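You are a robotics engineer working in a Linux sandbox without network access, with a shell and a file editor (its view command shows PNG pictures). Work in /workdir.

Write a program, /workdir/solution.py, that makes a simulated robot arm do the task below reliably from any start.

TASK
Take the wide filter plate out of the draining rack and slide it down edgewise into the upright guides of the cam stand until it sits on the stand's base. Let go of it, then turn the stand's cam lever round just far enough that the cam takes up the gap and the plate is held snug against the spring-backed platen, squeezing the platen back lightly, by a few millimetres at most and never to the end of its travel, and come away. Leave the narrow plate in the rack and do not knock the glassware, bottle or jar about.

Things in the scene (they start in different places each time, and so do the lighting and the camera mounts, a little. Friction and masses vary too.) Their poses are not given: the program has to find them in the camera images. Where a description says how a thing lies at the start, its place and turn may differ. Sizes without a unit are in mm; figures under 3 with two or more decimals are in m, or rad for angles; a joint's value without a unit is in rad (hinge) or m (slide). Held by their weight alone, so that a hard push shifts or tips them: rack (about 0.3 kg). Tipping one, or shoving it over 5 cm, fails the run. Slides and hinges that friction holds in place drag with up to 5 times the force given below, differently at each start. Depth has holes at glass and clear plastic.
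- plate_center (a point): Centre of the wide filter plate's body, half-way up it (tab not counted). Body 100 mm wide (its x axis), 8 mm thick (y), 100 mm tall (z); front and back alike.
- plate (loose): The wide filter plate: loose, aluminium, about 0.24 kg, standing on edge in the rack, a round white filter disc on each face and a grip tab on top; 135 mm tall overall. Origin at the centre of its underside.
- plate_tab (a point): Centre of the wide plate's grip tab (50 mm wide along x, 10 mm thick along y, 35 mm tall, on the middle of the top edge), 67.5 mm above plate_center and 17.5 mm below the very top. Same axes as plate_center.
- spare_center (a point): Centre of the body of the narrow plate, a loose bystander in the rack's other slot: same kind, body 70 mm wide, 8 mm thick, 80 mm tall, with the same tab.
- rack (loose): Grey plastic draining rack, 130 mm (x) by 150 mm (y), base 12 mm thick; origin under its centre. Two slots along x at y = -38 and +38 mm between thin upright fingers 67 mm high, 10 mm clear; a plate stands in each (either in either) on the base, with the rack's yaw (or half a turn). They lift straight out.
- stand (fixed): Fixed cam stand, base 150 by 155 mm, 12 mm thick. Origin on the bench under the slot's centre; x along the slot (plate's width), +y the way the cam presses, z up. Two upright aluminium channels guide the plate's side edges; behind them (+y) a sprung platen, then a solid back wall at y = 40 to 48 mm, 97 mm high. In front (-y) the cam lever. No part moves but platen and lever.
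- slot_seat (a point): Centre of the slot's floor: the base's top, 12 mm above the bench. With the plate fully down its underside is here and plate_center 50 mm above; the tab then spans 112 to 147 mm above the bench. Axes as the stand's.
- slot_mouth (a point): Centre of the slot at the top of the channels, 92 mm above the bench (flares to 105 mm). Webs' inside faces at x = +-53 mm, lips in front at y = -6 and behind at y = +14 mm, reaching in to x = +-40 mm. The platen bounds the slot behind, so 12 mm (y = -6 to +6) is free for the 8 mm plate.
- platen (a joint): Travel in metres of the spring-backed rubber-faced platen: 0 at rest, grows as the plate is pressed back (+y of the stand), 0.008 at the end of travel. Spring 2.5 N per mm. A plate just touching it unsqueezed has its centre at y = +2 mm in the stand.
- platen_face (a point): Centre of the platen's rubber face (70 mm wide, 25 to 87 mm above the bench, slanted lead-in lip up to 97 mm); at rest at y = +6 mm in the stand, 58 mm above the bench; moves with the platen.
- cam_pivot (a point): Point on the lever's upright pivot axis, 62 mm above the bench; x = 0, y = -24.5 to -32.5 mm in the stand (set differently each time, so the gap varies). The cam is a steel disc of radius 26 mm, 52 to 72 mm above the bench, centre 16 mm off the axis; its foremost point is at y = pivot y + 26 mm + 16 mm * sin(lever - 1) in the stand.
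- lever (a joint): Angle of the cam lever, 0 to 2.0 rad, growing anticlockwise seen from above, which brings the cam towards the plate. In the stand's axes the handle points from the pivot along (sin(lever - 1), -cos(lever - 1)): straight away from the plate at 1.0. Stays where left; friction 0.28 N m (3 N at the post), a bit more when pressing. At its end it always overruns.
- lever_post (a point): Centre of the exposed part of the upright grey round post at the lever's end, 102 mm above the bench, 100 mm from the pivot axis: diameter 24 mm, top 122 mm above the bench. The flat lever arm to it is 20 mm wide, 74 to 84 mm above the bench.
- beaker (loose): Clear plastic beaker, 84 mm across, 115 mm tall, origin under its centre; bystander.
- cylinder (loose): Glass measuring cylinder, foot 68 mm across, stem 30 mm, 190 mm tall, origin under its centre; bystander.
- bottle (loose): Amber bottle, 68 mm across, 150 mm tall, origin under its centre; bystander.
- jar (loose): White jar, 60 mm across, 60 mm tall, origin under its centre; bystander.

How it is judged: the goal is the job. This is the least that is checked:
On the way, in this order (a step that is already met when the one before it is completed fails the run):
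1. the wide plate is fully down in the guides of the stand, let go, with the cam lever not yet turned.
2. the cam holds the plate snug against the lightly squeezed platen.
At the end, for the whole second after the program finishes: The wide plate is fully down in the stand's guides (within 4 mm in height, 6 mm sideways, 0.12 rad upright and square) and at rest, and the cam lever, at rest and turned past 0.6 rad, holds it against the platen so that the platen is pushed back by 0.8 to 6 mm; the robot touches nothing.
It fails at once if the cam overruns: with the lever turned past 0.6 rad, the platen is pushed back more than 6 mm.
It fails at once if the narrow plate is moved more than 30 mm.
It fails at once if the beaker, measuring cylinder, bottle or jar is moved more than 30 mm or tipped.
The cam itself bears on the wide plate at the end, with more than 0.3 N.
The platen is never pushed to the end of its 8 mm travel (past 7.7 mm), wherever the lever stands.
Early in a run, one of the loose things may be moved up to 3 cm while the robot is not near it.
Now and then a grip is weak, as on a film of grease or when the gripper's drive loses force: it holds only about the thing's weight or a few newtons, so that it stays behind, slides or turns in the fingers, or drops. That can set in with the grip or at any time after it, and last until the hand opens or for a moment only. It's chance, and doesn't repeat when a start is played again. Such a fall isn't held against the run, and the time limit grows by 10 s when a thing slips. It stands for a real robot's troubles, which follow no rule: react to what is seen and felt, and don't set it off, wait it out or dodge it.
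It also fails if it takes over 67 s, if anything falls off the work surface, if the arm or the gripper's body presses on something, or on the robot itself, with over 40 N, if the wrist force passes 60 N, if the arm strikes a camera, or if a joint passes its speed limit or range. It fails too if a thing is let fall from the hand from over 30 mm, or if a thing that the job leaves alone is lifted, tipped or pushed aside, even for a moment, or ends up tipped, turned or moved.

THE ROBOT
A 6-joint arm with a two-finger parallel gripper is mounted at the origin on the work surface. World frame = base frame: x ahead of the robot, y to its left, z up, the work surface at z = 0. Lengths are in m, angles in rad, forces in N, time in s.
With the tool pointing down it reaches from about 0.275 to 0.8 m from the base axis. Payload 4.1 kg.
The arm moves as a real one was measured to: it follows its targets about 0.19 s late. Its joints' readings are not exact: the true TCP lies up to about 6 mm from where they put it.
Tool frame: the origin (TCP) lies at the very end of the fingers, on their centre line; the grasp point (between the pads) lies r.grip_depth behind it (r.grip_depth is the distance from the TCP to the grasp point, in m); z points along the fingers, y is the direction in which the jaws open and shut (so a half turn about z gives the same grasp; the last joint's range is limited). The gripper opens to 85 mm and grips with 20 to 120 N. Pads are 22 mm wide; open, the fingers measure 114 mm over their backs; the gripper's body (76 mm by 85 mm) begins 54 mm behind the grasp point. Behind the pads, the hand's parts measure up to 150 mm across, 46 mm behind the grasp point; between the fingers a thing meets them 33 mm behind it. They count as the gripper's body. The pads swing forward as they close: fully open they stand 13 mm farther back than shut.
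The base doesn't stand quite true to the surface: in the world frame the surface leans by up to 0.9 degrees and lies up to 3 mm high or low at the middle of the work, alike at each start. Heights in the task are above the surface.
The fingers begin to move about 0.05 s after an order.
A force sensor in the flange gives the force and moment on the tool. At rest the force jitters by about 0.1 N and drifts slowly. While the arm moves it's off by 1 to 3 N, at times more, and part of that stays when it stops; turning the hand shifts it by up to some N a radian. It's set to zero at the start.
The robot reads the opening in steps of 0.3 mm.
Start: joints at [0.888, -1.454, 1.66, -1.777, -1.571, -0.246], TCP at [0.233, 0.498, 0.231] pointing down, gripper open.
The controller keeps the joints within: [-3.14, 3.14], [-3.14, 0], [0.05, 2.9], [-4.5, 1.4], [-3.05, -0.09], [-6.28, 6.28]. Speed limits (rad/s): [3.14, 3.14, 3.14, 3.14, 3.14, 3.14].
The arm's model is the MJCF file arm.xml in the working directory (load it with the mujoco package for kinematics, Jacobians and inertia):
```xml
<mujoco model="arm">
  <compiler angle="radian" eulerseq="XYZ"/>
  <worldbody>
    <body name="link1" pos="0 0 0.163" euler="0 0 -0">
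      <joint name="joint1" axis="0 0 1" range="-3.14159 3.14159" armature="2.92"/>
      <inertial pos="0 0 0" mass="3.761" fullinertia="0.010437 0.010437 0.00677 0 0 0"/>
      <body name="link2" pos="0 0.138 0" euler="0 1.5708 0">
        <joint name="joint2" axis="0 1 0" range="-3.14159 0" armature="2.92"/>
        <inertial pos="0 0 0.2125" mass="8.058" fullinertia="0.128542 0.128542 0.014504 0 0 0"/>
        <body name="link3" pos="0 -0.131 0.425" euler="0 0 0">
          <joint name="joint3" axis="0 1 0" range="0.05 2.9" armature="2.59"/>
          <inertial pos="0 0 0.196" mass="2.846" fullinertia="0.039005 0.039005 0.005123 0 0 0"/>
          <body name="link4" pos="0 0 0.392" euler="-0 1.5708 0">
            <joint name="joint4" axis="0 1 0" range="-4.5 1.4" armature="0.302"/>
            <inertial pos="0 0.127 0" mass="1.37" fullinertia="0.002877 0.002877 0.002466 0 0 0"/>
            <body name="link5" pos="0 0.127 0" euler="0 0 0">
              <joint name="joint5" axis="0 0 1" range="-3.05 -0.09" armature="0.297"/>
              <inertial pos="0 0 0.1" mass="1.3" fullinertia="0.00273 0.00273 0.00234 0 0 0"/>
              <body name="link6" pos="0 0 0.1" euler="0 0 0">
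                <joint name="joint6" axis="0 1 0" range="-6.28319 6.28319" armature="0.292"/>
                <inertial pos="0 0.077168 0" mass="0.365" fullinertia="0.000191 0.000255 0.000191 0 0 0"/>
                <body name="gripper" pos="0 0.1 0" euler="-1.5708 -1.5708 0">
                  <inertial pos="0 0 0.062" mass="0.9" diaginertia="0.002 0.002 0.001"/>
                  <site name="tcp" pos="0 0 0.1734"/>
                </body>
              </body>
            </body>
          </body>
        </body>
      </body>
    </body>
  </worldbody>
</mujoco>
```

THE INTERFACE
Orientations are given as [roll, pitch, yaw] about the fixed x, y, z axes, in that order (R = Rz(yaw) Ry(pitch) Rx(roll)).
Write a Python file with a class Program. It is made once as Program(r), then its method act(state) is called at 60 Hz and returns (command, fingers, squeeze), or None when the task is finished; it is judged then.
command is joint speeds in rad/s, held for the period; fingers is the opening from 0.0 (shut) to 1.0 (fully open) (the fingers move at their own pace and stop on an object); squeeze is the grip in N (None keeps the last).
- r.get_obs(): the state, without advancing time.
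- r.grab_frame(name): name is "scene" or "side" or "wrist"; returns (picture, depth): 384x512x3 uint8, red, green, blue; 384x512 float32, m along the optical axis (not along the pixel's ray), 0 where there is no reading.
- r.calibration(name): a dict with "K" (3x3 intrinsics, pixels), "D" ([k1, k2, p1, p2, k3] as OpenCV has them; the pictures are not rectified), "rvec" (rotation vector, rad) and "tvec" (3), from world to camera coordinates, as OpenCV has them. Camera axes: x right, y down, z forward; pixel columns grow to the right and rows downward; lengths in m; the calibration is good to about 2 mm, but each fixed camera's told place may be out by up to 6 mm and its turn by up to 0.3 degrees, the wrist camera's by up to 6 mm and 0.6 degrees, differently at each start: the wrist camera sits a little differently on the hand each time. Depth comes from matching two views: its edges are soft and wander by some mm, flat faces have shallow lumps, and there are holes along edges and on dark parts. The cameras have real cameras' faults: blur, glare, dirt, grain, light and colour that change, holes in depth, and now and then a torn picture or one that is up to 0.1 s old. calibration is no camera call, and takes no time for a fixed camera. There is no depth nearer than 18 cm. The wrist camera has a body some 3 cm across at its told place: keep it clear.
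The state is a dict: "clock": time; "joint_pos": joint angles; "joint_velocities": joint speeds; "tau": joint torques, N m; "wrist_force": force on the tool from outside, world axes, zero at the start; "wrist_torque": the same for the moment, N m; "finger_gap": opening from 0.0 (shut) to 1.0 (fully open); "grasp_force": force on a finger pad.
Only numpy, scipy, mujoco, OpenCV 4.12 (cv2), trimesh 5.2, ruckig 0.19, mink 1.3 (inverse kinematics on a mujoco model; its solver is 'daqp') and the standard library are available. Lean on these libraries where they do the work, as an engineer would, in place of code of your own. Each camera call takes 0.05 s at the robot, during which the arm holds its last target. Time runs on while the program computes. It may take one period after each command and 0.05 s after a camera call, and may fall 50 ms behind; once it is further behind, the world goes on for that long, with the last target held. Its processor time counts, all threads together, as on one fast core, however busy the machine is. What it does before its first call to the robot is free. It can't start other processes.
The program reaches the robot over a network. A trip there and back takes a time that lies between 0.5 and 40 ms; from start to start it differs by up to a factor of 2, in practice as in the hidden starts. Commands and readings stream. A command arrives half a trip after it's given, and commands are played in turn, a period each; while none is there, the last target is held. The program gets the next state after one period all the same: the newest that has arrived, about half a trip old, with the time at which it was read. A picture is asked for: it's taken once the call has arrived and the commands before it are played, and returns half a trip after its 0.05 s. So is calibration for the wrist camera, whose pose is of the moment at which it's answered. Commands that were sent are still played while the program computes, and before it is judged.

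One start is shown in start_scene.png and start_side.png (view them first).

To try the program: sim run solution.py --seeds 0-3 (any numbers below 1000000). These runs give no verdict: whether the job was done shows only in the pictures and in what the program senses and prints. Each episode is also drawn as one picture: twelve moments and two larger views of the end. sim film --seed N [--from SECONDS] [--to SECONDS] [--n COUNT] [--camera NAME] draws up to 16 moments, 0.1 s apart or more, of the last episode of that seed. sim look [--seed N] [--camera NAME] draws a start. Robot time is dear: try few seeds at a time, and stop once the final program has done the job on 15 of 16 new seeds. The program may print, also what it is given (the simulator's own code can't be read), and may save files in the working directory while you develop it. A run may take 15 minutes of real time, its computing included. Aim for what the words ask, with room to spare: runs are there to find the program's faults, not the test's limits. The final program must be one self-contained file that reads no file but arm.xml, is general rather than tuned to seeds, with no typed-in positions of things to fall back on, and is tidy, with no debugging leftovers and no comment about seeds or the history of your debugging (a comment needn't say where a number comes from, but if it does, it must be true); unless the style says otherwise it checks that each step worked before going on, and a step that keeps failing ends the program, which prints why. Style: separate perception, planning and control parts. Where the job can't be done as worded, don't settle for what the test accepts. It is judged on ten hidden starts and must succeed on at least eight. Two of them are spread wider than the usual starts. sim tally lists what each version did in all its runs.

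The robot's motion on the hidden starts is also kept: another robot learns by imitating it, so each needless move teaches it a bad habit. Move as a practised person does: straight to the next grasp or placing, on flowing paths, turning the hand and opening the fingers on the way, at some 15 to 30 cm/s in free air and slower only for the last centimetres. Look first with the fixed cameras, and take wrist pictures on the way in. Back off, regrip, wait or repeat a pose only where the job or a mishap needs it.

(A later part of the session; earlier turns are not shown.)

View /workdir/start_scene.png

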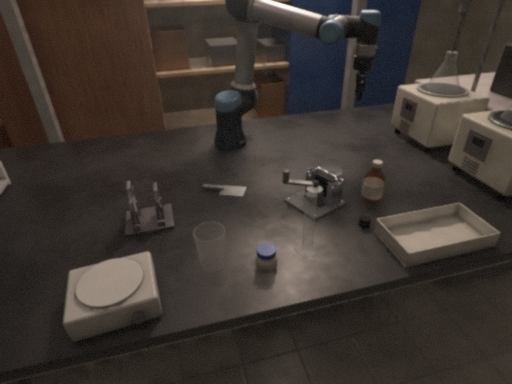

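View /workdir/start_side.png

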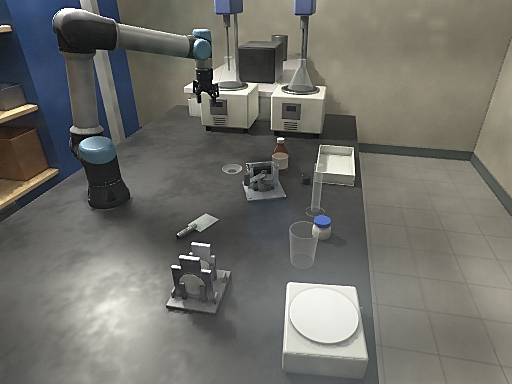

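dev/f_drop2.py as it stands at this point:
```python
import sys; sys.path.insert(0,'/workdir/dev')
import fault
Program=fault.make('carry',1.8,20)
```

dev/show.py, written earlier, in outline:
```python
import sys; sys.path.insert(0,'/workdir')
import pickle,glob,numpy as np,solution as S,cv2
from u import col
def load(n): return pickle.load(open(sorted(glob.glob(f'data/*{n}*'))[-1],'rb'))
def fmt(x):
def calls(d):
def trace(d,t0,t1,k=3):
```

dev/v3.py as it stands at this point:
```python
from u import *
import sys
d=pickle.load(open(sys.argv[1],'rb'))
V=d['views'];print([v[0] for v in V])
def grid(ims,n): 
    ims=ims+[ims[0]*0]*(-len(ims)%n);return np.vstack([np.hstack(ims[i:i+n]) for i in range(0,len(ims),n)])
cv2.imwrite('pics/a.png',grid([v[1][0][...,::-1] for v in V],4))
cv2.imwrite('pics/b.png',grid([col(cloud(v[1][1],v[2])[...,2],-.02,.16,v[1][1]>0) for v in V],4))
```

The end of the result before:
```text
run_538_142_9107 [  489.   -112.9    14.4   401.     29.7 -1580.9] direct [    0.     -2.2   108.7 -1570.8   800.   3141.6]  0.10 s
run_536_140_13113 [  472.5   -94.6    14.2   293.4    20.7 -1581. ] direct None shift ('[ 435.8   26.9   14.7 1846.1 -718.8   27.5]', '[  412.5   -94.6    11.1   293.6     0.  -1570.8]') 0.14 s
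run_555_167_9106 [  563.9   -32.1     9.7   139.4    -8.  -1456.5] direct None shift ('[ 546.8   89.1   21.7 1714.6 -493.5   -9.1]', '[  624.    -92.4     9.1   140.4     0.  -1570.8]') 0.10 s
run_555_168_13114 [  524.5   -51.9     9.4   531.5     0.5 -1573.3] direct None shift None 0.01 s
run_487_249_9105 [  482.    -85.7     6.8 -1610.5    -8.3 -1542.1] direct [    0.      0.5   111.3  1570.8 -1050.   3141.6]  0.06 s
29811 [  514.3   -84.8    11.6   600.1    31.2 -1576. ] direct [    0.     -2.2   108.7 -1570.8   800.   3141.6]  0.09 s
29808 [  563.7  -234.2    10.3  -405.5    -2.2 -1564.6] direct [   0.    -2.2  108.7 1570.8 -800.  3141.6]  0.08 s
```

```bash
cd /workdir && sim run dev/f_drop2.py --seeds 19-20 2>&1 | tail -30
```

```text
seed 19: ran (41.56 s, 0.63 s of it while the program computed)
  peaks (forces smoothed over 0.04 s; joint_speed as a share of its limit): {'wrist_N': 19.46, 'joint_speed': 0.68}
  printed:
    fault at 7.4167 [ 0.407 -0.13   0.26 ]
    Recovering: the plate has slipped out of the fingers
    Recovering: the plate caught on the guides
    Done: the plate is clamped, the platen pushed back by about 3.3 mm.
    run_483_252_16965 0.0:look_round 0.5:take_from_rack/home_in 4.4:take_from_rack 5.3:take_from_rack/grip 5.6:carry 7.9:recover 8.6:recover/look_at 10.4:recover/inspect_stand/look_at 12.5:recover/take_fallen/pick_up 18.6:recover/take_fallen/pick_up/grip 18.9:carry 24.0:insert 25.5:carry 27.4:insert 31.3:let_go 31.5:let_go/inspect_stand/look_at 34.0:turn_lever 38.3:come_away
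seed 20: ran (48.95 s, 0.69 s of it while the program computed)
  peaks (forces smoothed over 0.04 s; joint_speed as a share of its limit): {'wrist_N': 20.15, 'joint_speed': 0.65}
  printed:
    fault at 7.7583 [ 0.522 -0.207  0.257]
    Recovering: the plate has slipped out of the fingers
    Done: the plate is clamped, the platen pushed back by about 2.8 mm.
    run_536_140_16966 0.0:look_round 0.5:take_from_rack/home_in 4.8:take_from_rack 5.6:take_from_rack/grip 6.0:carry 8.2:recover 8.9:recover/look_at 10.4:recover/inspect_stand/look_at 12.0:recover/take_fallen/pick_up 18.1:recover/take_fallen/pick_up/grip 18.3:recover/take_fallen/lay_down 24.1:recover/take_fallen/pick_up 29.2:recover/take_fallen/pick_up/grip 29.4:carry 34.5:insert 38.7:let_go 38.8:let_go/inspect_stand/look_at 41.3:turn_lever 45.8:come_away
seed 19 drawn, picture: /workdir/pics/film_45_19.png
seed 20 drawn, picture: /workdir/pics/film_45_20.png
2 run
```

```bash
cd /workdir && awk 'length>120{print FILENAME":"NR": "length}' solution.py; python - <<'E'
import re,ast,collections
src=open('solution.py').read()
names=collections.Counter(re.findall(r'[A-Za-z_]\w*',src))
t=ast.parse(src);defs=set()
for n in ast.walk(t):
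    if isinstance(n,(ast.FunctionDef,ast.ClassDef)): defs.add(n.name)
    elif isinstance(n,ast.Name) and isinstance(n.ctx,ast.Store): defs.add(n.id)
    elif isinstance(n,ast.Attribute) and isinstance(n.ctx,ast.Store): defs.add(n.attr)
    elif isinstance(n,ast.alias): defs.add(n.asname or n.name)
print([d for d in defs if names[d]<2])
for f in ast.walk(t):
    if isinstance(f,ast.FunctionDef):
        st={n.id for n in ast.walk(f) if isinstance(n,ast.Name) and isinstance(n.ctx,ast.Store)}|{a.arg for a in f.args.args}
        ld={n.id for n in ast.walk(f) if isinstance(n,ast.Name) and isinstance(n.ctx,ast.Load)}
        u=st-ld-{'_','self'}
        if u: print(f.name,u)
E
ls -t data | head -20
```

```bash
cd /workdir && sim run dev/rec.py --seeds 30-31 2>&1 | tail -30
```

```text
solution.py:363: 122
solution.py:496: 121
solution.py:514: 122
solution.py:860: 121
solution.py:901: 121
['current_velocity', 'minimum_duration', 'target_position', 'Program', 'current_acceleration', 'act', 'max_jerk', 'current_position', 'max_velocity', 'synchronization']
hole_edges {'outline'}
picture_edges {'outline'}
run_536_140_16966.pkl
part_16966.pkl
run_483_252_16965.pkl
part_16965.pkl
run_536_140_13113.pkl
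part_13113.pkl
run_485_250_13111.pkl
run_555_168_13114.pkl
part_13111.pkl
part_13114.pkl
run_487_249_9105.pkl
run_555_167_9106.pkl
part_9105.pkl
run_538_142_9107.pkl
part_9106.pkl
part_9107.pkl
run_637_84_7861.pkl
part_7861.pkl
run_519_42_6487.pkl
part_6487.pkl
```

```text
seed 30: ran (18.5 s, 0.18 s of it while the program computed)
  peaks (forces smoothed over 0.04 s; joint_speed as a share of its limit): {'wrist_N': 14.18, 'joint_speed': 0.48}
  printed:
    Done: the plate is clamped, the platen pushed back by about 3.3 mm.
    run_516_229_19128 0.0:look_round 0.4:take_from_rack/home_in 4.3:take_from_rack 5.3:take_from_rack/grip 5.7:carry 8.3:carry/home_in 9.2:insert 11.4:let_go 12.3:turn_lever 15.5:come_away
seed 31: ran (26.12 s, 0.47 s of it while the program computed)
  peaks (forces smoothed over 0.04 s; joint_speed as a share of its limit): {'wrist_N': 19.95, 'joint_speed': 0.48}
  printed:
    Recovering: the plate has slipped out of the fingers
    Recovering: the plate has slipped out of the fingers
    Done: the plate is clamped, the platen pushed back by about 2.5 mm.
    run_551_53_19129 0.0:look_round 0.7:take_from_rack/home_in 4.6:take_from_rack 5.5:take_from_rack/grip 5.8:carry 6.4:recover 7.1:recover/look_at 7.4:recover/take_from_rack/home_in 7.8:recover/take_from_rack 9.0:recover/take_from_rack/grip 9.4:carry 10.0:recover 10.7:recover/look_at 11.0:recover/take_from_rack/home_in 11.2:recover/take_from_rack 12.6:recover/take_from_rack/grip 12.9:carry 14.8:carry/home_in 15.7:insert 18.3:let_go 19.1:turn_lever 22.9:come_away
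seed 30 drawn, picture: /workdir/pics/film_47_30.png
seed 31 drawn, picture: /workdir/pics/film_47_31.png
2 run
```

```bash
cd /workdir && python dev/show.py run_551_53_19129 5.3 13.6 4; cat > dev/speed.py <<'E'
from show import *
ims=[]
for nm in sys.argv[1:]:
    d=load(nm);A=S.Arm();A.scratch.bench=d['bench']
    t=np.array([l[0]['clock'] for l in d['log']]);P=np.array([A.scratch.at(l[0]['joint_pos']).frame()[:3,3] for l in d['log']]);g=np.array([l[0]['finger_gap'] for l in d['log']])
    v=np.linalg.norm(P[6:]-P[:-6],axis=1)/(t[6:]-t[:-6]+1e-9)
    im=np.full((330,1400,3),255,np.uint8);X=lambda t:(t*62).astype(int)+10
    for y in(0,.1,.2,.3): cv2.line(im,(0,int(315-y*1000)),(1400,int(315-y*1000)),(220,)*3)
    for tt,y,c in((t[3:-3],v,(0,0,200)),(t,P[:,2],(200,0,0)),(t,g*.085,(0,150,0))): cv2.polylines(im,[np.c_[X(tt),(315-y*1000).astype(int)].astype(np.int32)],False,c,1,cv2.LINE_AA)
    for s in range(22): cv2.putText(im,str(s),(s*62+8,328),0,.35,(0,0,0))
    ims.append(im)
cv2.imwrite('pics/b.png',np.vstack(ims))
E
python dev/speed.py run_516_229_19128 run_551_53_19129
```

View /workdir/pics/b.png

```text
0.00 calibrate_wrist  True cpu 0.071
0.00 survey  ([  450.   -205.      0.  -2487.1     0.      0. ], [545.   50.    0.  130.9   0.    0. ]) cpu 0.395
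3.82 find_rack drift 24.6 0.0 ([  460.7  -200.3    -0.7 -2516.2     1.6    19.9], [  482.6  -230.7    12.  -2523.1     1.8    19.9]) cpu 0.032
4.48 find_rack drift 1.7 7.1 ([  461.   -204.6    -0.5 -2516.      0.7    19.5], [  483.2  -235.7    12.3 -2512.3     0.7    19.5]) cpu 0.028
7.53 find_rack drift 1.0 0.0 ([  461.7  -205.1    -1.3 -2517.8     0.7    16.7], [  484.1  -236.7    11.4 -2516.9     0.7    16.7]) cpu 0.028
7.74 find_rack drift 0.3 0.0 ([  462.1  -205.5    -1.4 -2518.3     0.8    19. ], [  484.4  -237.3    11.4 -2516.6     0.8    19. ]) cpu 0.036
11.10 find_rack drift 1.0 0.0 ([  463.6  -207.2    -1.4 -2522.2     1.     20.1], [  485.7  -239.2    11.4 -2522.6     1.     20.1]) cpu 0.036
11.29 find_rack drift 0.3 0.0 ([  463.6  -207.3    -1.4 -2523.5     1.2    20.2], [  485.8  -239.     11.4 -2523.5     1.2    20.2]) cpu 0.048
15.11 find_slip drift 21.5 0.0 None cpu 0.016
15.11 find_stand drift 21.5 0.0 (([551.1  48.3  -1.4 148.3  -9.2 -15.5], -31.8, 134.6), None) cpu 0.036
15.66 find_slip drift 2.0 5.4 None cpu 0.028
15.66 find_stand drift 2.0 5.4 (([551.9  49.4  -1.1 139.6  -9.8 -14.6], -32.1, 136.1), None) cpu 0.060
19.23 find_stand drift 2.3 11.3 (([551.   49.8  -0.7 139.8  -9.1 -14.5], -32.3, 146.4), -1.2) cpu 0.020
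24.47 find_stand drift 0.1 4.0 (([550.8  52.9  -1.3 139.9 -17.3  -2.8], -32.4, 1429.8), 4.5) cpu 0.028
5.30 take_from_rack [ 482.3 -234.3  144.1  629.2] [ -0.2   0.2 -29. ] F [-0.1 -0.6 -0.4] M [-0.  -0.   0.1] gap 41.9 g 0
5.37 take_from_rack [ 482.2 -234.3  134.7  629.2] [ -0.2   0.1 -22. ] F [ 0.6 -1.1 -0.2] M [0.  0.  0.1] gap 41.9 g 0
5.43 take_from_rack [ 482.1 -234.3  126.6  629.3] [ -0.1   0.1 -14.3] F [ 0.6 -1.4  0.1] M [-0.1 -0.1  0.3] gap 41.9 g 0
5.50 from_rack/grip [ 482.  -234.2  120.5  629.3] [-0.   0.  -8.3] F [ 0.6 -0.9  0.1] M [-0.  -0.   0.2] gap 41.9 g 0
5.57 from_rack/grip [ 482.  -234.2  116.7  629.3] [ 0.  -0.  -4.4] F [ 0.3 -0.5  0.2] M [-0.  -0.   0.1] gap 41.6 g 0
5.63 from_rack/grip [ 482.  -234.2  114.5  629.3] [ 0.   0.  -2.3] F [-0.1 -0.3  0.3] M [-0.  -0.   0.1] gap 32.5 g 0
5.70 from_rack/grip [ 482.  -234.2  113.3  629.3] [ 0.  -0.  -1.1] F [ 0.7 -0.8  0.3] M [0.  0.  0.1] gap 22.5 g 0
5.77 from_rack/grip [ 482.  -234.2  112.8  629.3] [ 0.  -0.  -0.5] F [ 0.3 -0.6  1.9] M [2.1 1.9 0.2] gap 12.5 g 1
5.83 carry [ 482.1 -234.2  112.7  629.3] [-0.1 -0.  -0.4] F [0.  0.2 4.9] M [3.4 2.7 0.1] gap 9.7 g 25
5.90 carry [ 482.1 -234.2  112.7  629.3] [-0.1  0.   0.9] F [-0.8  0.7  6.8] M [5.1 5.2 0. ] gap 9.7 g 25
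5.97 carry [ 482.1 -234.2  112.7  629.3] [-0.1  0.1  4.6] F [-0.6  0.4  5.8] M [4.8 4.7 0.1] gap 9.7 g 25
6.03 carry [ 482.  -234.1  112.7  629.4] [ 0.1 -0.1 11.4] F [ 0.   0.2 -2.1] M [3.5 1.6 0.5] gap 9.7 g 24
6.10 carry [ 481.8 -234.   113.8  629.4] [ 0.2 -0.2 20.2] F [ 0.7  0.1 -3.4] M [1.3 0.6 0.3] gap 9.7 g 23
6.17 carry [ 481.8 -233.9  117.   629.4] [ 0.2 -0.2 29.4] F [ 0.9 -0.3 -3.5] M [1.4 0.8 0.2] gap 9.7 g 21
6.23 carry [ 481.8 -234.   122.7  629.3] [ 0.2 -0.2 37. ] F [ 1.3 -0.2 -3. ] M [1.8 1.  0.2] gap 9.7 g 21
6.30 carry [ 481.9 -234.   130.9  629.3] [ 0.1 -0.1 42.1] F [ 0.3 -1.3 -3.6] M [1.8 1.1 0.3] gap 9.4 g 21
6.37 carry [ 482.  -234.2  141.4  629.3] [-0. -0. 45.] F [ 0.8 -0.2 -2.4] M [0.5 0.1 0.2] gap 9.1 g 21
6.43 recover [ 482.2 -234.3  153.2  629.3] [-0.2  0.1 46.4] F [ 0.6  0.1 -1.4] M [ 0.  -0.2  0.2] gap 4.4 g 0
6.50 recover [ 482.4 -234.4  165.9  629.3] [-0.3  0.3 47.2] F [ 0.1 -0.3 -2.4] M [ 0.1 -0.2  0.2] gap 0.0 g 0
6.57 recover [ 482.4 -234.5  178.8  629.3] [-0.4  0.3 46.9] F [-0.  -0.2 -1. ] M [ 0.1 -0.1  0.2] gap 4.7 g 0
6.63 recover [ 482.4 -234.5  192.   629.3] [-0.4  0.3 44.1] F [-1.6 -1.   0.5] M [ 0.1 -0.1  0.1] gap 14.4 g 0
6.70 recover [ 482.5 -234.6  205.1  629.3] [-0.4  0.4 38.6] F [ 0.1 -0.3 -0.6] M [ 0.1 -0.1  0.1] gap 24.4 g 0
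6.77 recover [ 482.5 -234.6  217.5  629.3] [-0.5  0.4 30.7] F [ 0.6 -0.2 -0.9] M [ 0.1 -0.2  0.1] gap 34.4 g 0
6.83 recover [ 482.5 -234.6  228.2  629.3] [-0.4  0.4 21.6] F [ 0.3 -1.8 -0.8] M [ 0.  -0.1  0.2] gap 41.9 g 0
6.90 recover [ 482.4 -234.5  236.7  629.3] [-0.4  0.3 13.3] F [ 0.7 -0.9 -0.8] M [ 0.1 -0.1  0.2] gap 41.9 g 0
6.97 recover [ 482.3 -234.4  242.6  629.3] [-0.3  0.2  7.4] F [ 0.1 -1.3 -0.3] M [ 0.1 -0.1  0.1] gap 41.9 g 0
7.03 recover [ 482.2 -234.3  246.1  629.3] [-0.2  0.2  3.9] F [ 0.2 -0.1 -0.2] M [ 0.  -0.2  0.1] gap 41.9 g 0
7.10 ecover/look_at [ 482.1 -234.3  248.   629.3] [-0.1  0.1  2. ] F [ 0.4 -0.5 -0.5] M [ 0.1 -0.1  0.1] gap 41.9 g 0
7.17 ecover/look_at [ 482.1 -234.2  249.   629.3] [ 0.1 -0.1  1. ] F [ 0.7 -0.7 -0.5] M [ 0.  -0.2  0.1] gap 41.9 g 0
7.23 ecover/look_at [ 482.1 -234.2  249.5  629.3] [ 0.1 -0.1  0.5] F [ 1.1 -0.8 -0.5] M [ 0.1 -0.2  0.1] gap 41.9 g 0
7.30 ecover/look_at [ 482.1 -234.3  249.8  629.3] [ 0.1 -0.1  0.2] F [ 0.6 -0.7 -0.3] M [ 0.1 -0.2  0.1] gap 41.9 g 0
7.37 ecover/look_at [ 482.1 -234.3  249.9  629.3] [ 0.1 -0.1  0.1] F [ 0.6 -0.5 -0.3] M [ 0.1 -0.1  0.1] gap 41.9 g 0
7.43 m_rack/home_in [ 482.2 -234.3  250.   629.3] [ 0. -0.  0.] F [ 0.6 -1.  -0.1] M [ 0.  -0.2  0.2] gap 41.9 g 0
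7.60 m_rack/home_in [ 482.2 -234.3  250.   629.3] [ 0.3 -0.3  0. ] F [ 0.7 -0.6 -0.4] M [-0.2 -0.4  0.1] gap 41.9 g 0
7.76 m_rack/home_in [ 482.4 -234.5  250.   629. ] [ 0.8 -0.8 -0. ] F [ 0.9 -0.8 -0.3] M [-0.3 -0.3  0.2] gap 41.9 g 0
7.83 take_from_rack [ 482.6 -234.7  250.   628.9] [ 0.6 -1.  -0.8] F [ 0.8 -0.6 -0.5] M [-0.1 -0.4  0.1] gap 41.9 g 0
7.89 take_from_rack [ 482.8 -234.9  250.   628.6] [ 0.4 -0.9 -3.8] F [ 1.1 -0.7 -0.3] M [-0.2 -0.4  0.2] gap 41.9 g 0
7.96 take_from_rack [ 483.  -235.3  249.7  628. ] [ 0.2 -0.5 -9.7] F [ 1.1 -0.7 -0. ] M [-0.1 -0.4  0.2] gap 41.9 g 0
8.03 take_from_rack [ 483.1 -235.5  248.7  627.3] [  0.1  -0.3 -17.2] F [ 0.9 -0.5  1.3] M [ 0.  -0.2  0.1] gap 41.9 g 0
8.09 take_from_rack [ 483.2 -235.7  246.   626.5] [ -0.   -0.1 -24.4] F [-0.  -1.1  1.3] M [-0.  -0.1  0.2] gap 41.9 g 0
8.16 take_from_rack [ 483.3 -235.8  241.1  625.8] [ -0.1   0.  -29.5] F [-0.  -0.7  1.5] M [ 0.  -0.   0.1] gap 41.9 g 0
8.22 take_from_rack [ 483.4 -235.9  234.1  625.4] [ -0.1   0.1 -32.5] F [ 0.3 -0.6  1.6] M [0.  0.  0.1] gap 41.9 g 0
8.29 take_from_rack [ 483.4 -235.9  225.7  625.2] [ -0.2   0.1 -34.1] F [-0.6 -0.3  1.8] M [0.  0.  0.1] gap 41.9 g 0
8.36 take_from_rack [ 483.4 -235.9  216.5  625.1] [ -0.2   0.2 -34.9] F [ 0.5 -0.8 -0.1] M [-0.  -0.   0.2] gap 41.9 g 0
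8.43 take_from_rack [ 483.4 -235.9  206.9  625. ] [ -0.2   0.2 -35.3] F [ 0.2 -0.6  1.6] M [-0.  -0.   0.1] gap 41.9 g 0
8.49 take_from_rack [ 483.4 -236.   197.1  625. ] [ -0.2   0.2 -35.5] F [-1.2 -0.6  1.7] M [ 0.  -0.   0.1] gap 41.9 g 0
8.56 take_from_rack [ 483.5 -236.   187.2  625. ] [ -0.3   0.2 -35.6] F [-0.5 -0.6  0.8] M [0.  0.1 0.1] gap 41.9 g 0
8.62 take_from_rack [ 483.5 -236.   177.3  625. ] [ -0.3   0.2 -35.7] F [ 1.  -1.7 -0.3] M [ 0.  -0.1  0.2] gap 41.9 g 0
8.69 take_from_rack [ 483.5 -236.   167.3  625. ] [ -0.3   0.2 -35.6] F [-0.7 -1.2  0.2] M [-0.   0.   0.1] gap 41.9 g 0
8.76 take_from_rack [ 483.5 -236.   157.3  625. ] [ -0.3   0.2 -34.6] F [ 0.2 -2.   0.3] M [-0.  -0.   0.2] gap 41.9 g 0
8.82 take_from_rack [ 483.5 -236.   147.3  625. ] [ -0.2   0.2 -31.3] F [ 0.  -1.5 -0.2] M [ 0.  -0.   0.1] gap 41.9 g 0
8.89 take_from_rack [ 483.4 -236.   137.6  625. ] [ -0.2   0.2 -25.1] F [0.2 0.  1. ] M [-0.   0.   0.1] gap 41.9 g 0
8.96 take_from_rack [ 483.4 -235.9  128.8  625. ] [ -0.1   0.1 -17.4] F [-0.4 -0.9 -0.1] M [-0.   0.   0.1] gap 41.9 g 0
9.03 from_rack/grip [ 483.3 -235.8  121.8  625. ] [ -0.    0.  -10.5] F [-0.6 -1.  -0.3] M [-0.   0.   0.1] gap 41.9 g 0
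9.09 from_rack/grip [ 483.2 -235.8  117.1  624.9] [ 0.  -0.  -5.8] F [-0.1 -1.3 -0.1] M [-0.  -0.1  0.2] gap 41.9 g 0
9.16 from_rack/grip [ 483.2 -235.8  114.4  625. ] [-0.  0. -3.] F [ 0.6 -0.7  0.1] M [-0.1 -0.2  0.2] gap 37.2 g 0
9.22 from_rack/grip [ 483.2 -235.8  112.8  625. ] [ 0.  -0.  -1.5] F [ 0.9 -0.5 -0.1] M [ 0.1 -0.1  0.1] gap 27.5 g 0
9.29 from_rack/grip [ 483.2 -235.8  112.1  625. ] [ 0.  -0.  -0.7] F [ 1.  -0.5  0.2] M [-0. -0.  0.] gap 17.5 g 0
9.36 carry [ 483.2 -235.7  111.7  625. ] [ 0.1 -0.1 -0.4] F [-4.1  4.9  8.1] M [17.3 14.9  0.7] gap 9.7 g 22
9.43 carry [ 483.3 -235.8  111.8  625. ] [-0.1  0.   0.1] F [0.1 0.2 5. ] M [3.2 2.2 0. ] gap 9.7 g 22
9.49 carry [ 483.4 -235.8  111.8  625. ] [-0.1  0.1  2.4] F [-0.4  0.4  5.7] M [4.1 3.3 0. ] gap 9.7 g 22
9.56 carry [ 483.2 -235.7  111.7  625. ] [-0.  -0.1  7.7] F [-0.3  0.5  1.8] M [4.5 2.6 0.3] gap 9.7 g 22
9.62 carry [ 483.1 -235.6  112.1  625.1] [ 0.1 -0.2 15.7] F [ 0.5 -0.3 -2.8] M [1.3 0.5 0.3] gap 9.7 g 21
9.69 carry [ 483.  -235.6  114.3  625. ] [ 0.2 -0.2 24.8] F [-0.3  0.4 -2.9] M [1.2 0.6 0.4] gap 9.7 g 13
9.76 carry [ 483.  -235.6  118.7  625. ] [ 0.2 -0.2 33.4] F [ 0.  -0.5 -2.9] M [1.5 0.9 0.2] gap 9.7 g 11
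9.82 carry [ 483.1 -235.6  125.7  625. ] [ 0.1 -0.1 39.8] F [ 1.6 -1.1 -1.4] M [1.8 1.  0.2] gap 9.7 g 9
9.89 carry [ 483.2 -235.7  135.1  625. ] [ 0.  -0.  43.6] F [ 1.1 -0.3 -2.5] M [1.1 0.5 0.3] gap 9.7 g 6
9.96 carry [ 483.3 -235.9  146.4  625. ] [-0.1  0.1 45.7] F [ 0.3 -1.6 -2.7] M [0.5 0.1 0.2] gap 9.4 g 11
10.03 recover [ 483.5 -236.   158.6  625. ] [-0.3  0.2 46.8] F [1.6 0.7 0.3] M [ 0.  -0.2  0.1] gap 0.9 g 0
10.09 recover [ 483.6 -236.1  171.4  625. ] [-0.4  0.3 47.4] F [-0.6 -0.5 -0.2] M [ 0.  -0.2  0.1] gap 0.0 g 0
10.16 recover [ 483.6 -236.1  184.5  625. ] [-0.4  0.3 46.5] F [0.2 0.3 1.6] M [ 0.1 -0.2  0.2] gap 7.2 g 0
10.22 recover [ 483.6 -236.1  197.7  625. ] [-0.4  0.3 42.8] F [-0.7  0.8 -1.1] M [ 0.1 -0.2  0.1] gap 16.9 g 0
10.29 recover [ 483.7 -236.1  210.7  625. ] [-0.5  0.4 36.2] F [ 0.5 -0.2  1. ] M [ 0.1 -0.2  0.1] gap 26.9 g 0
10.36 recover [ 483.7 -236.1  222.7  625. ] [-0.5  0.4 27.6] F [ 0.1 -0.5 -0.1] M [ 0.1 -0.2  0. ] gap 36.9 g 0
10.43 recover [ 483.6 -236.1  232.8  625. ] [-0.4  0.3 18.2] F [ 1.1 -1.2  0.2] M [ 0.1 -0.2  0.2] gap 41.9 g 0
10.49 recover [ 483.6 -236.   240.4  625. ] [-0.3  0.3 10. ] F [ 0.7 -1.4  0.6] M [ 0.  -0.3  0.3] gap 41.9 g 0
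10.56 recover [ 483.5 -236.   245.3  625. ] [-0.2  0.2  4.7] F [ 0.4 -0.7 -0.5] M [ 0.  -0.2  0.2] gap 41.9 g 0
10.62 recover [ 483.4 -235.9  247.9  625. ] [-0.2  0.1  2.1] F [ 0.3 -0.2 -0.4] M [ 0.1 -0.1  0.2] gap 41.9 g 0
10.69 ecover/look_at [ 483.3 -235.8  249.1  625. ] [-0.   0.   0.9] F [ 0.3 -0.8 -0.8] M [-0.  -0.2  0.2] gap 41.9 g 0
10.76 ecover/look_at [ 483.3 -235.8  249.5  625. ] [ 0.2 -0.1  0.5] F [ 0.6 -0.4 -0.5] M [ 0.  -0.2  0.1] gap 41.9 g 0
10.82 ecover/look_at [ 483.3 -235.8  249.8  625. ] [ 0.2 -0.2  0.2] F [ 0.6 -0.5 -0.3] M [ 0.2 -0.1  0.1] gap 41.9 g 0
10.89 ecover/look_at [ 483.3 -235.9  249.9  624.9] [ 0.2 -0.1  0.1] F [ 0.3 -0.6 -0.8] M [ 0.1 -0.1  0.2] gap 41.9 g 0
10.96 ecover/look_at [ 483.3 -235.9  249.9  625. ] [ 0.1 -0.1  0.1] F [ 0.4 -0.6 -0.5] M [ 0.1 -0.2  0.1] gap 41.9 g 0
11.12 m_rack/home_in [ 483.4 -236.   250.   625. ] [ 0. -0.  0.] F [ 0.3 -0.5 -0.6] M [-0.1 -0.4  0.2] gap 41.9 g 0
11.18 m_rack/home_in [ 483.4 -236.   250.   625. ] [ 0.5 -0.2  0. ] F [ 0.3 -0.7 -0.4] M [-0.2 -0.3  0.1] gap 41.9 g 0
11.34 take_from_rack [ 483.6 -236.   250.   624.9] [ 0.6 -0.6 -0.2] F [ 0.6 -0.7 -0.4] M [-0.2 -0.3  0.1] gap 41.9 g 0
11.41 take_from_rack [ 483.8 -236.1  250.   624.8] [ 0.7 -1.2 -2. ] F [ 0.7 -0.7 -0.4] M [-0.2 -0.4  0.2] gap 41.9 g 0
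11.47 take_from_rack [ 484.  -236.3  249.9  624.4] [ 0.5 -1.1 -6.4] F [ 0.9 -1.  -0.1] M [-0.1 -0.4  0.1] gap 41.9 g 0
11.54 take_from_rack [ 484.1 -236.6  249.3  623.1] [  0.3  -0.8 -13.3] F [ 0.5 -1.  -0.2] M [-0.1 -0.2  0.1] gap 41.9 g 0
11.61 take_from_rack [ 484.4 -237.   247.6  621.4] [  0.1  -0.4 -21.1] F [ 0.6 -0.4  0.5] M [ 0.  -0.1  0.1] gap 41.9 g 0
11.68 take_from_rack [ 484.5 -237.3  243.8  620. ] [ -0.   -0.2 -27.3] F [ 0.4 -0.2  1.2] M [-0.   0.   0.1] gap 41.9 g 0
11.74 take_from_rack [ 484.6 -237.5  237.8  619. ] [ -0.1   0.  -31.2] F [ 1.  -0.3  1. ] M [-0.1  0.   0.1] gap 41.9 g 0
11.81 take_from_rack [ 484.6 -237.5  230.   618.6] [ -0.1   0.1 -33.5] F [ 1.  -1.3  1.2] M [ 0.  -0.1  0.1] gap 41.9 g 0
11.88 take_from_rack [ 484.7 -237.6  221.2  618.3] [ -0.2   0.1 -34.6] F [ 0.3 -1.3  0.5] M [ 0.1 -0.   0.1] gap 41.9 g 0
11.94 take_from_rack [ 484.7 -237.6  211.7  618.2] [ -0.2   0.2 -35.2] F [ 0.1 -0.   1. ] M [ 0.  -0.   0.1] gap 41.9 g 0
12.01 take_from_rack [ 484.7 -237.6  202.   618.2] [ -0.2   0.2 -35.4] F [ 0.5 -0.2  0.4] M [-0.1  0.   0.2] gap 41.9 g 0
12.07 take_from_rack [ 484.7 -237.6  192.2  618.1] [ -0.2   0.2 -35.6] F [ 1.2 -0.1  1.3] M [ 0.1 -0.1  0.2] gap 41.9 g 0
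12.14 take_from_rack [ 484.7 -237.6  182.2  618.1] [ -0.3   0.2 -35.7] F [-0.6 -0.7  0.1] M [0.  0.  0.2] gap 41.9 g 0
12.21 take_from_rack [ 484.7 -237.6  172.3  618.1] [ -0.3   0.2 -35.7] F [-1.2 -1.1  0.5] M [ 0.  -0.1  0.1] gap 41.9 g 0
12.28 take_from_rack [ 484.7 -237.7  162.3  618.1] [ -0.3   0.2 -35.4] F [ 1.   0.  -0.9] M [0.  0.  0.1] gap 41.9 g 0
12.34 take_from_rack [ 484.7 -237.7  152.3  618.1] [ -0.2   0.2 -33.3] F [ 0.3 -0.8 -0.8] M [0.  0.  0.2] gap 41.9 g 0
12.41 take_from_rack [ 484.7 -237.6  142.4  618.1] [ -0.2   0.2 -28.5] F [ 0.2 -0.1 -0.7] M [0.  0.  0.1] gap 41.9 g 0
12.47 take_from_rack [ 484.7 -237.6  133.   618.1] [ -0.2   0.2 -21.3] F [-0.2 -0.5 -1.2] M [0.  0.  0.2] gap 41.9 g 0
12.54 take_from_rack [ 484.6 -237.5  125.1  618.1] [ -0.1   0.1 -13.7] F [ 0.3 -0.3 -1.4] M [ 0.  -0.1  0.2] gap 41.9 g 0
12.61 from_rack/grip [ 484.5 -237.5  119.2  618.1] [-0.   0.  -7.9] F [ 0.5 -0.6 -0.7] M [0.1 0.  0.2] gap 41.9 g 0
12.68 from_rack/grip [ 484.5 -237.4  115.5  618.1] [ 0.  -0.  -4.1] F [ 0.4 -1.1 -0.5] M [-0.  -0.1  0.1] gap 41.6 g 0
12.74 from_rack/grip [ 484.5 -237.4  113.5  618.1] [ 0.  -0.  -2.1] F [ 0.3 -0.2 -0.2] M [ 0.  -0.   0.3] gap 32.5 g 0
12.81 from_rack/grip [ 484.5 -237.4  112.4  618.1] [ 0. -0. -1.] F [ 0.2 -1.1  0.1] M [-0.   0.1  0.2] gap 22.5 g 0
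12.88 from_rack/grip [ 484.5 -237.4  111.9  618.1] [ 0.  -0.  -0.5] F [-1.5  2.3  1.3] M [6.9 3.9 0.2] gap 12.5 g 1
12.94 carry [ 484.5 -237.4  111.8  618.2] [-0.1 -0.  -0.3] F [ 0.1 -1.   3.2] M [ 0.4 -0.4  0.3] gap 9.7 g 22
13.01 carry [ 484.6 -237.5  111.8  618.1] [-0.1  0.1  0.9] F [-0.2 -0.2  5.7] M [3.2 2.8 0.3] gap 9.7 g 22
13.07 carry [ 484.6 -237.5  111.8  618.1] [-0.1  0.1  4.7] F [-0.2 -0.5  4.9] M [2.9 2.5 0.2] gap 9.7 g 22
13.14 carry [ 484.5 -237.4  111.9  618.1] [-0.  -0.  11.4] F [ 0.1 -1.  -2.6] M [0.  0.3 0.2] gap 9.7 g 21
13.21 carry [ 484.3 -237.3  112.9  618.1] [ 0.2 -0.2 20.2] F [-0.  -0.7 -3.1] M [0.1 0.  0.1] gap 9.7 g 21
13.28 carry [ 484.3 -237.2  116.1  618.1] [ 0.2 -0.2 29.4] F [ 0.2 -0.8 -4.6] M [ 0.1 -0.1  0.2] gap 9.7 g 21
13.34 carry [ 484.3 -237.3  121.8  618.1] [ 0.2 -0.2 37. ] F [ 0.3 -1.1 -5.3] M [ 0.  -0.1  0.1] gap 9.7 g 21
13.41 carry [ 484.4 -237.3  130.   618.1] [ 0.1 -0.1 42.1] F [-0.7 -0.9 -4.8] M [ 0.1 -0.   0.2] gap 9.7 g 21
13.47 carry [ 484.5 -237.4  140.4  618.1] [ 0. -0. 45.] F [ 1.  -1.6 -4.8] M [ 0.1 -0.2  0.2] gap 9.7 g 21
13.54 carry [ 484.6 -237.5  152.2  618.1] [-0.1  0.1 46.6] F [-0.7 -0.5 -4.1] M [1.8 1.1 0. ] gap 9.7 g 21
```

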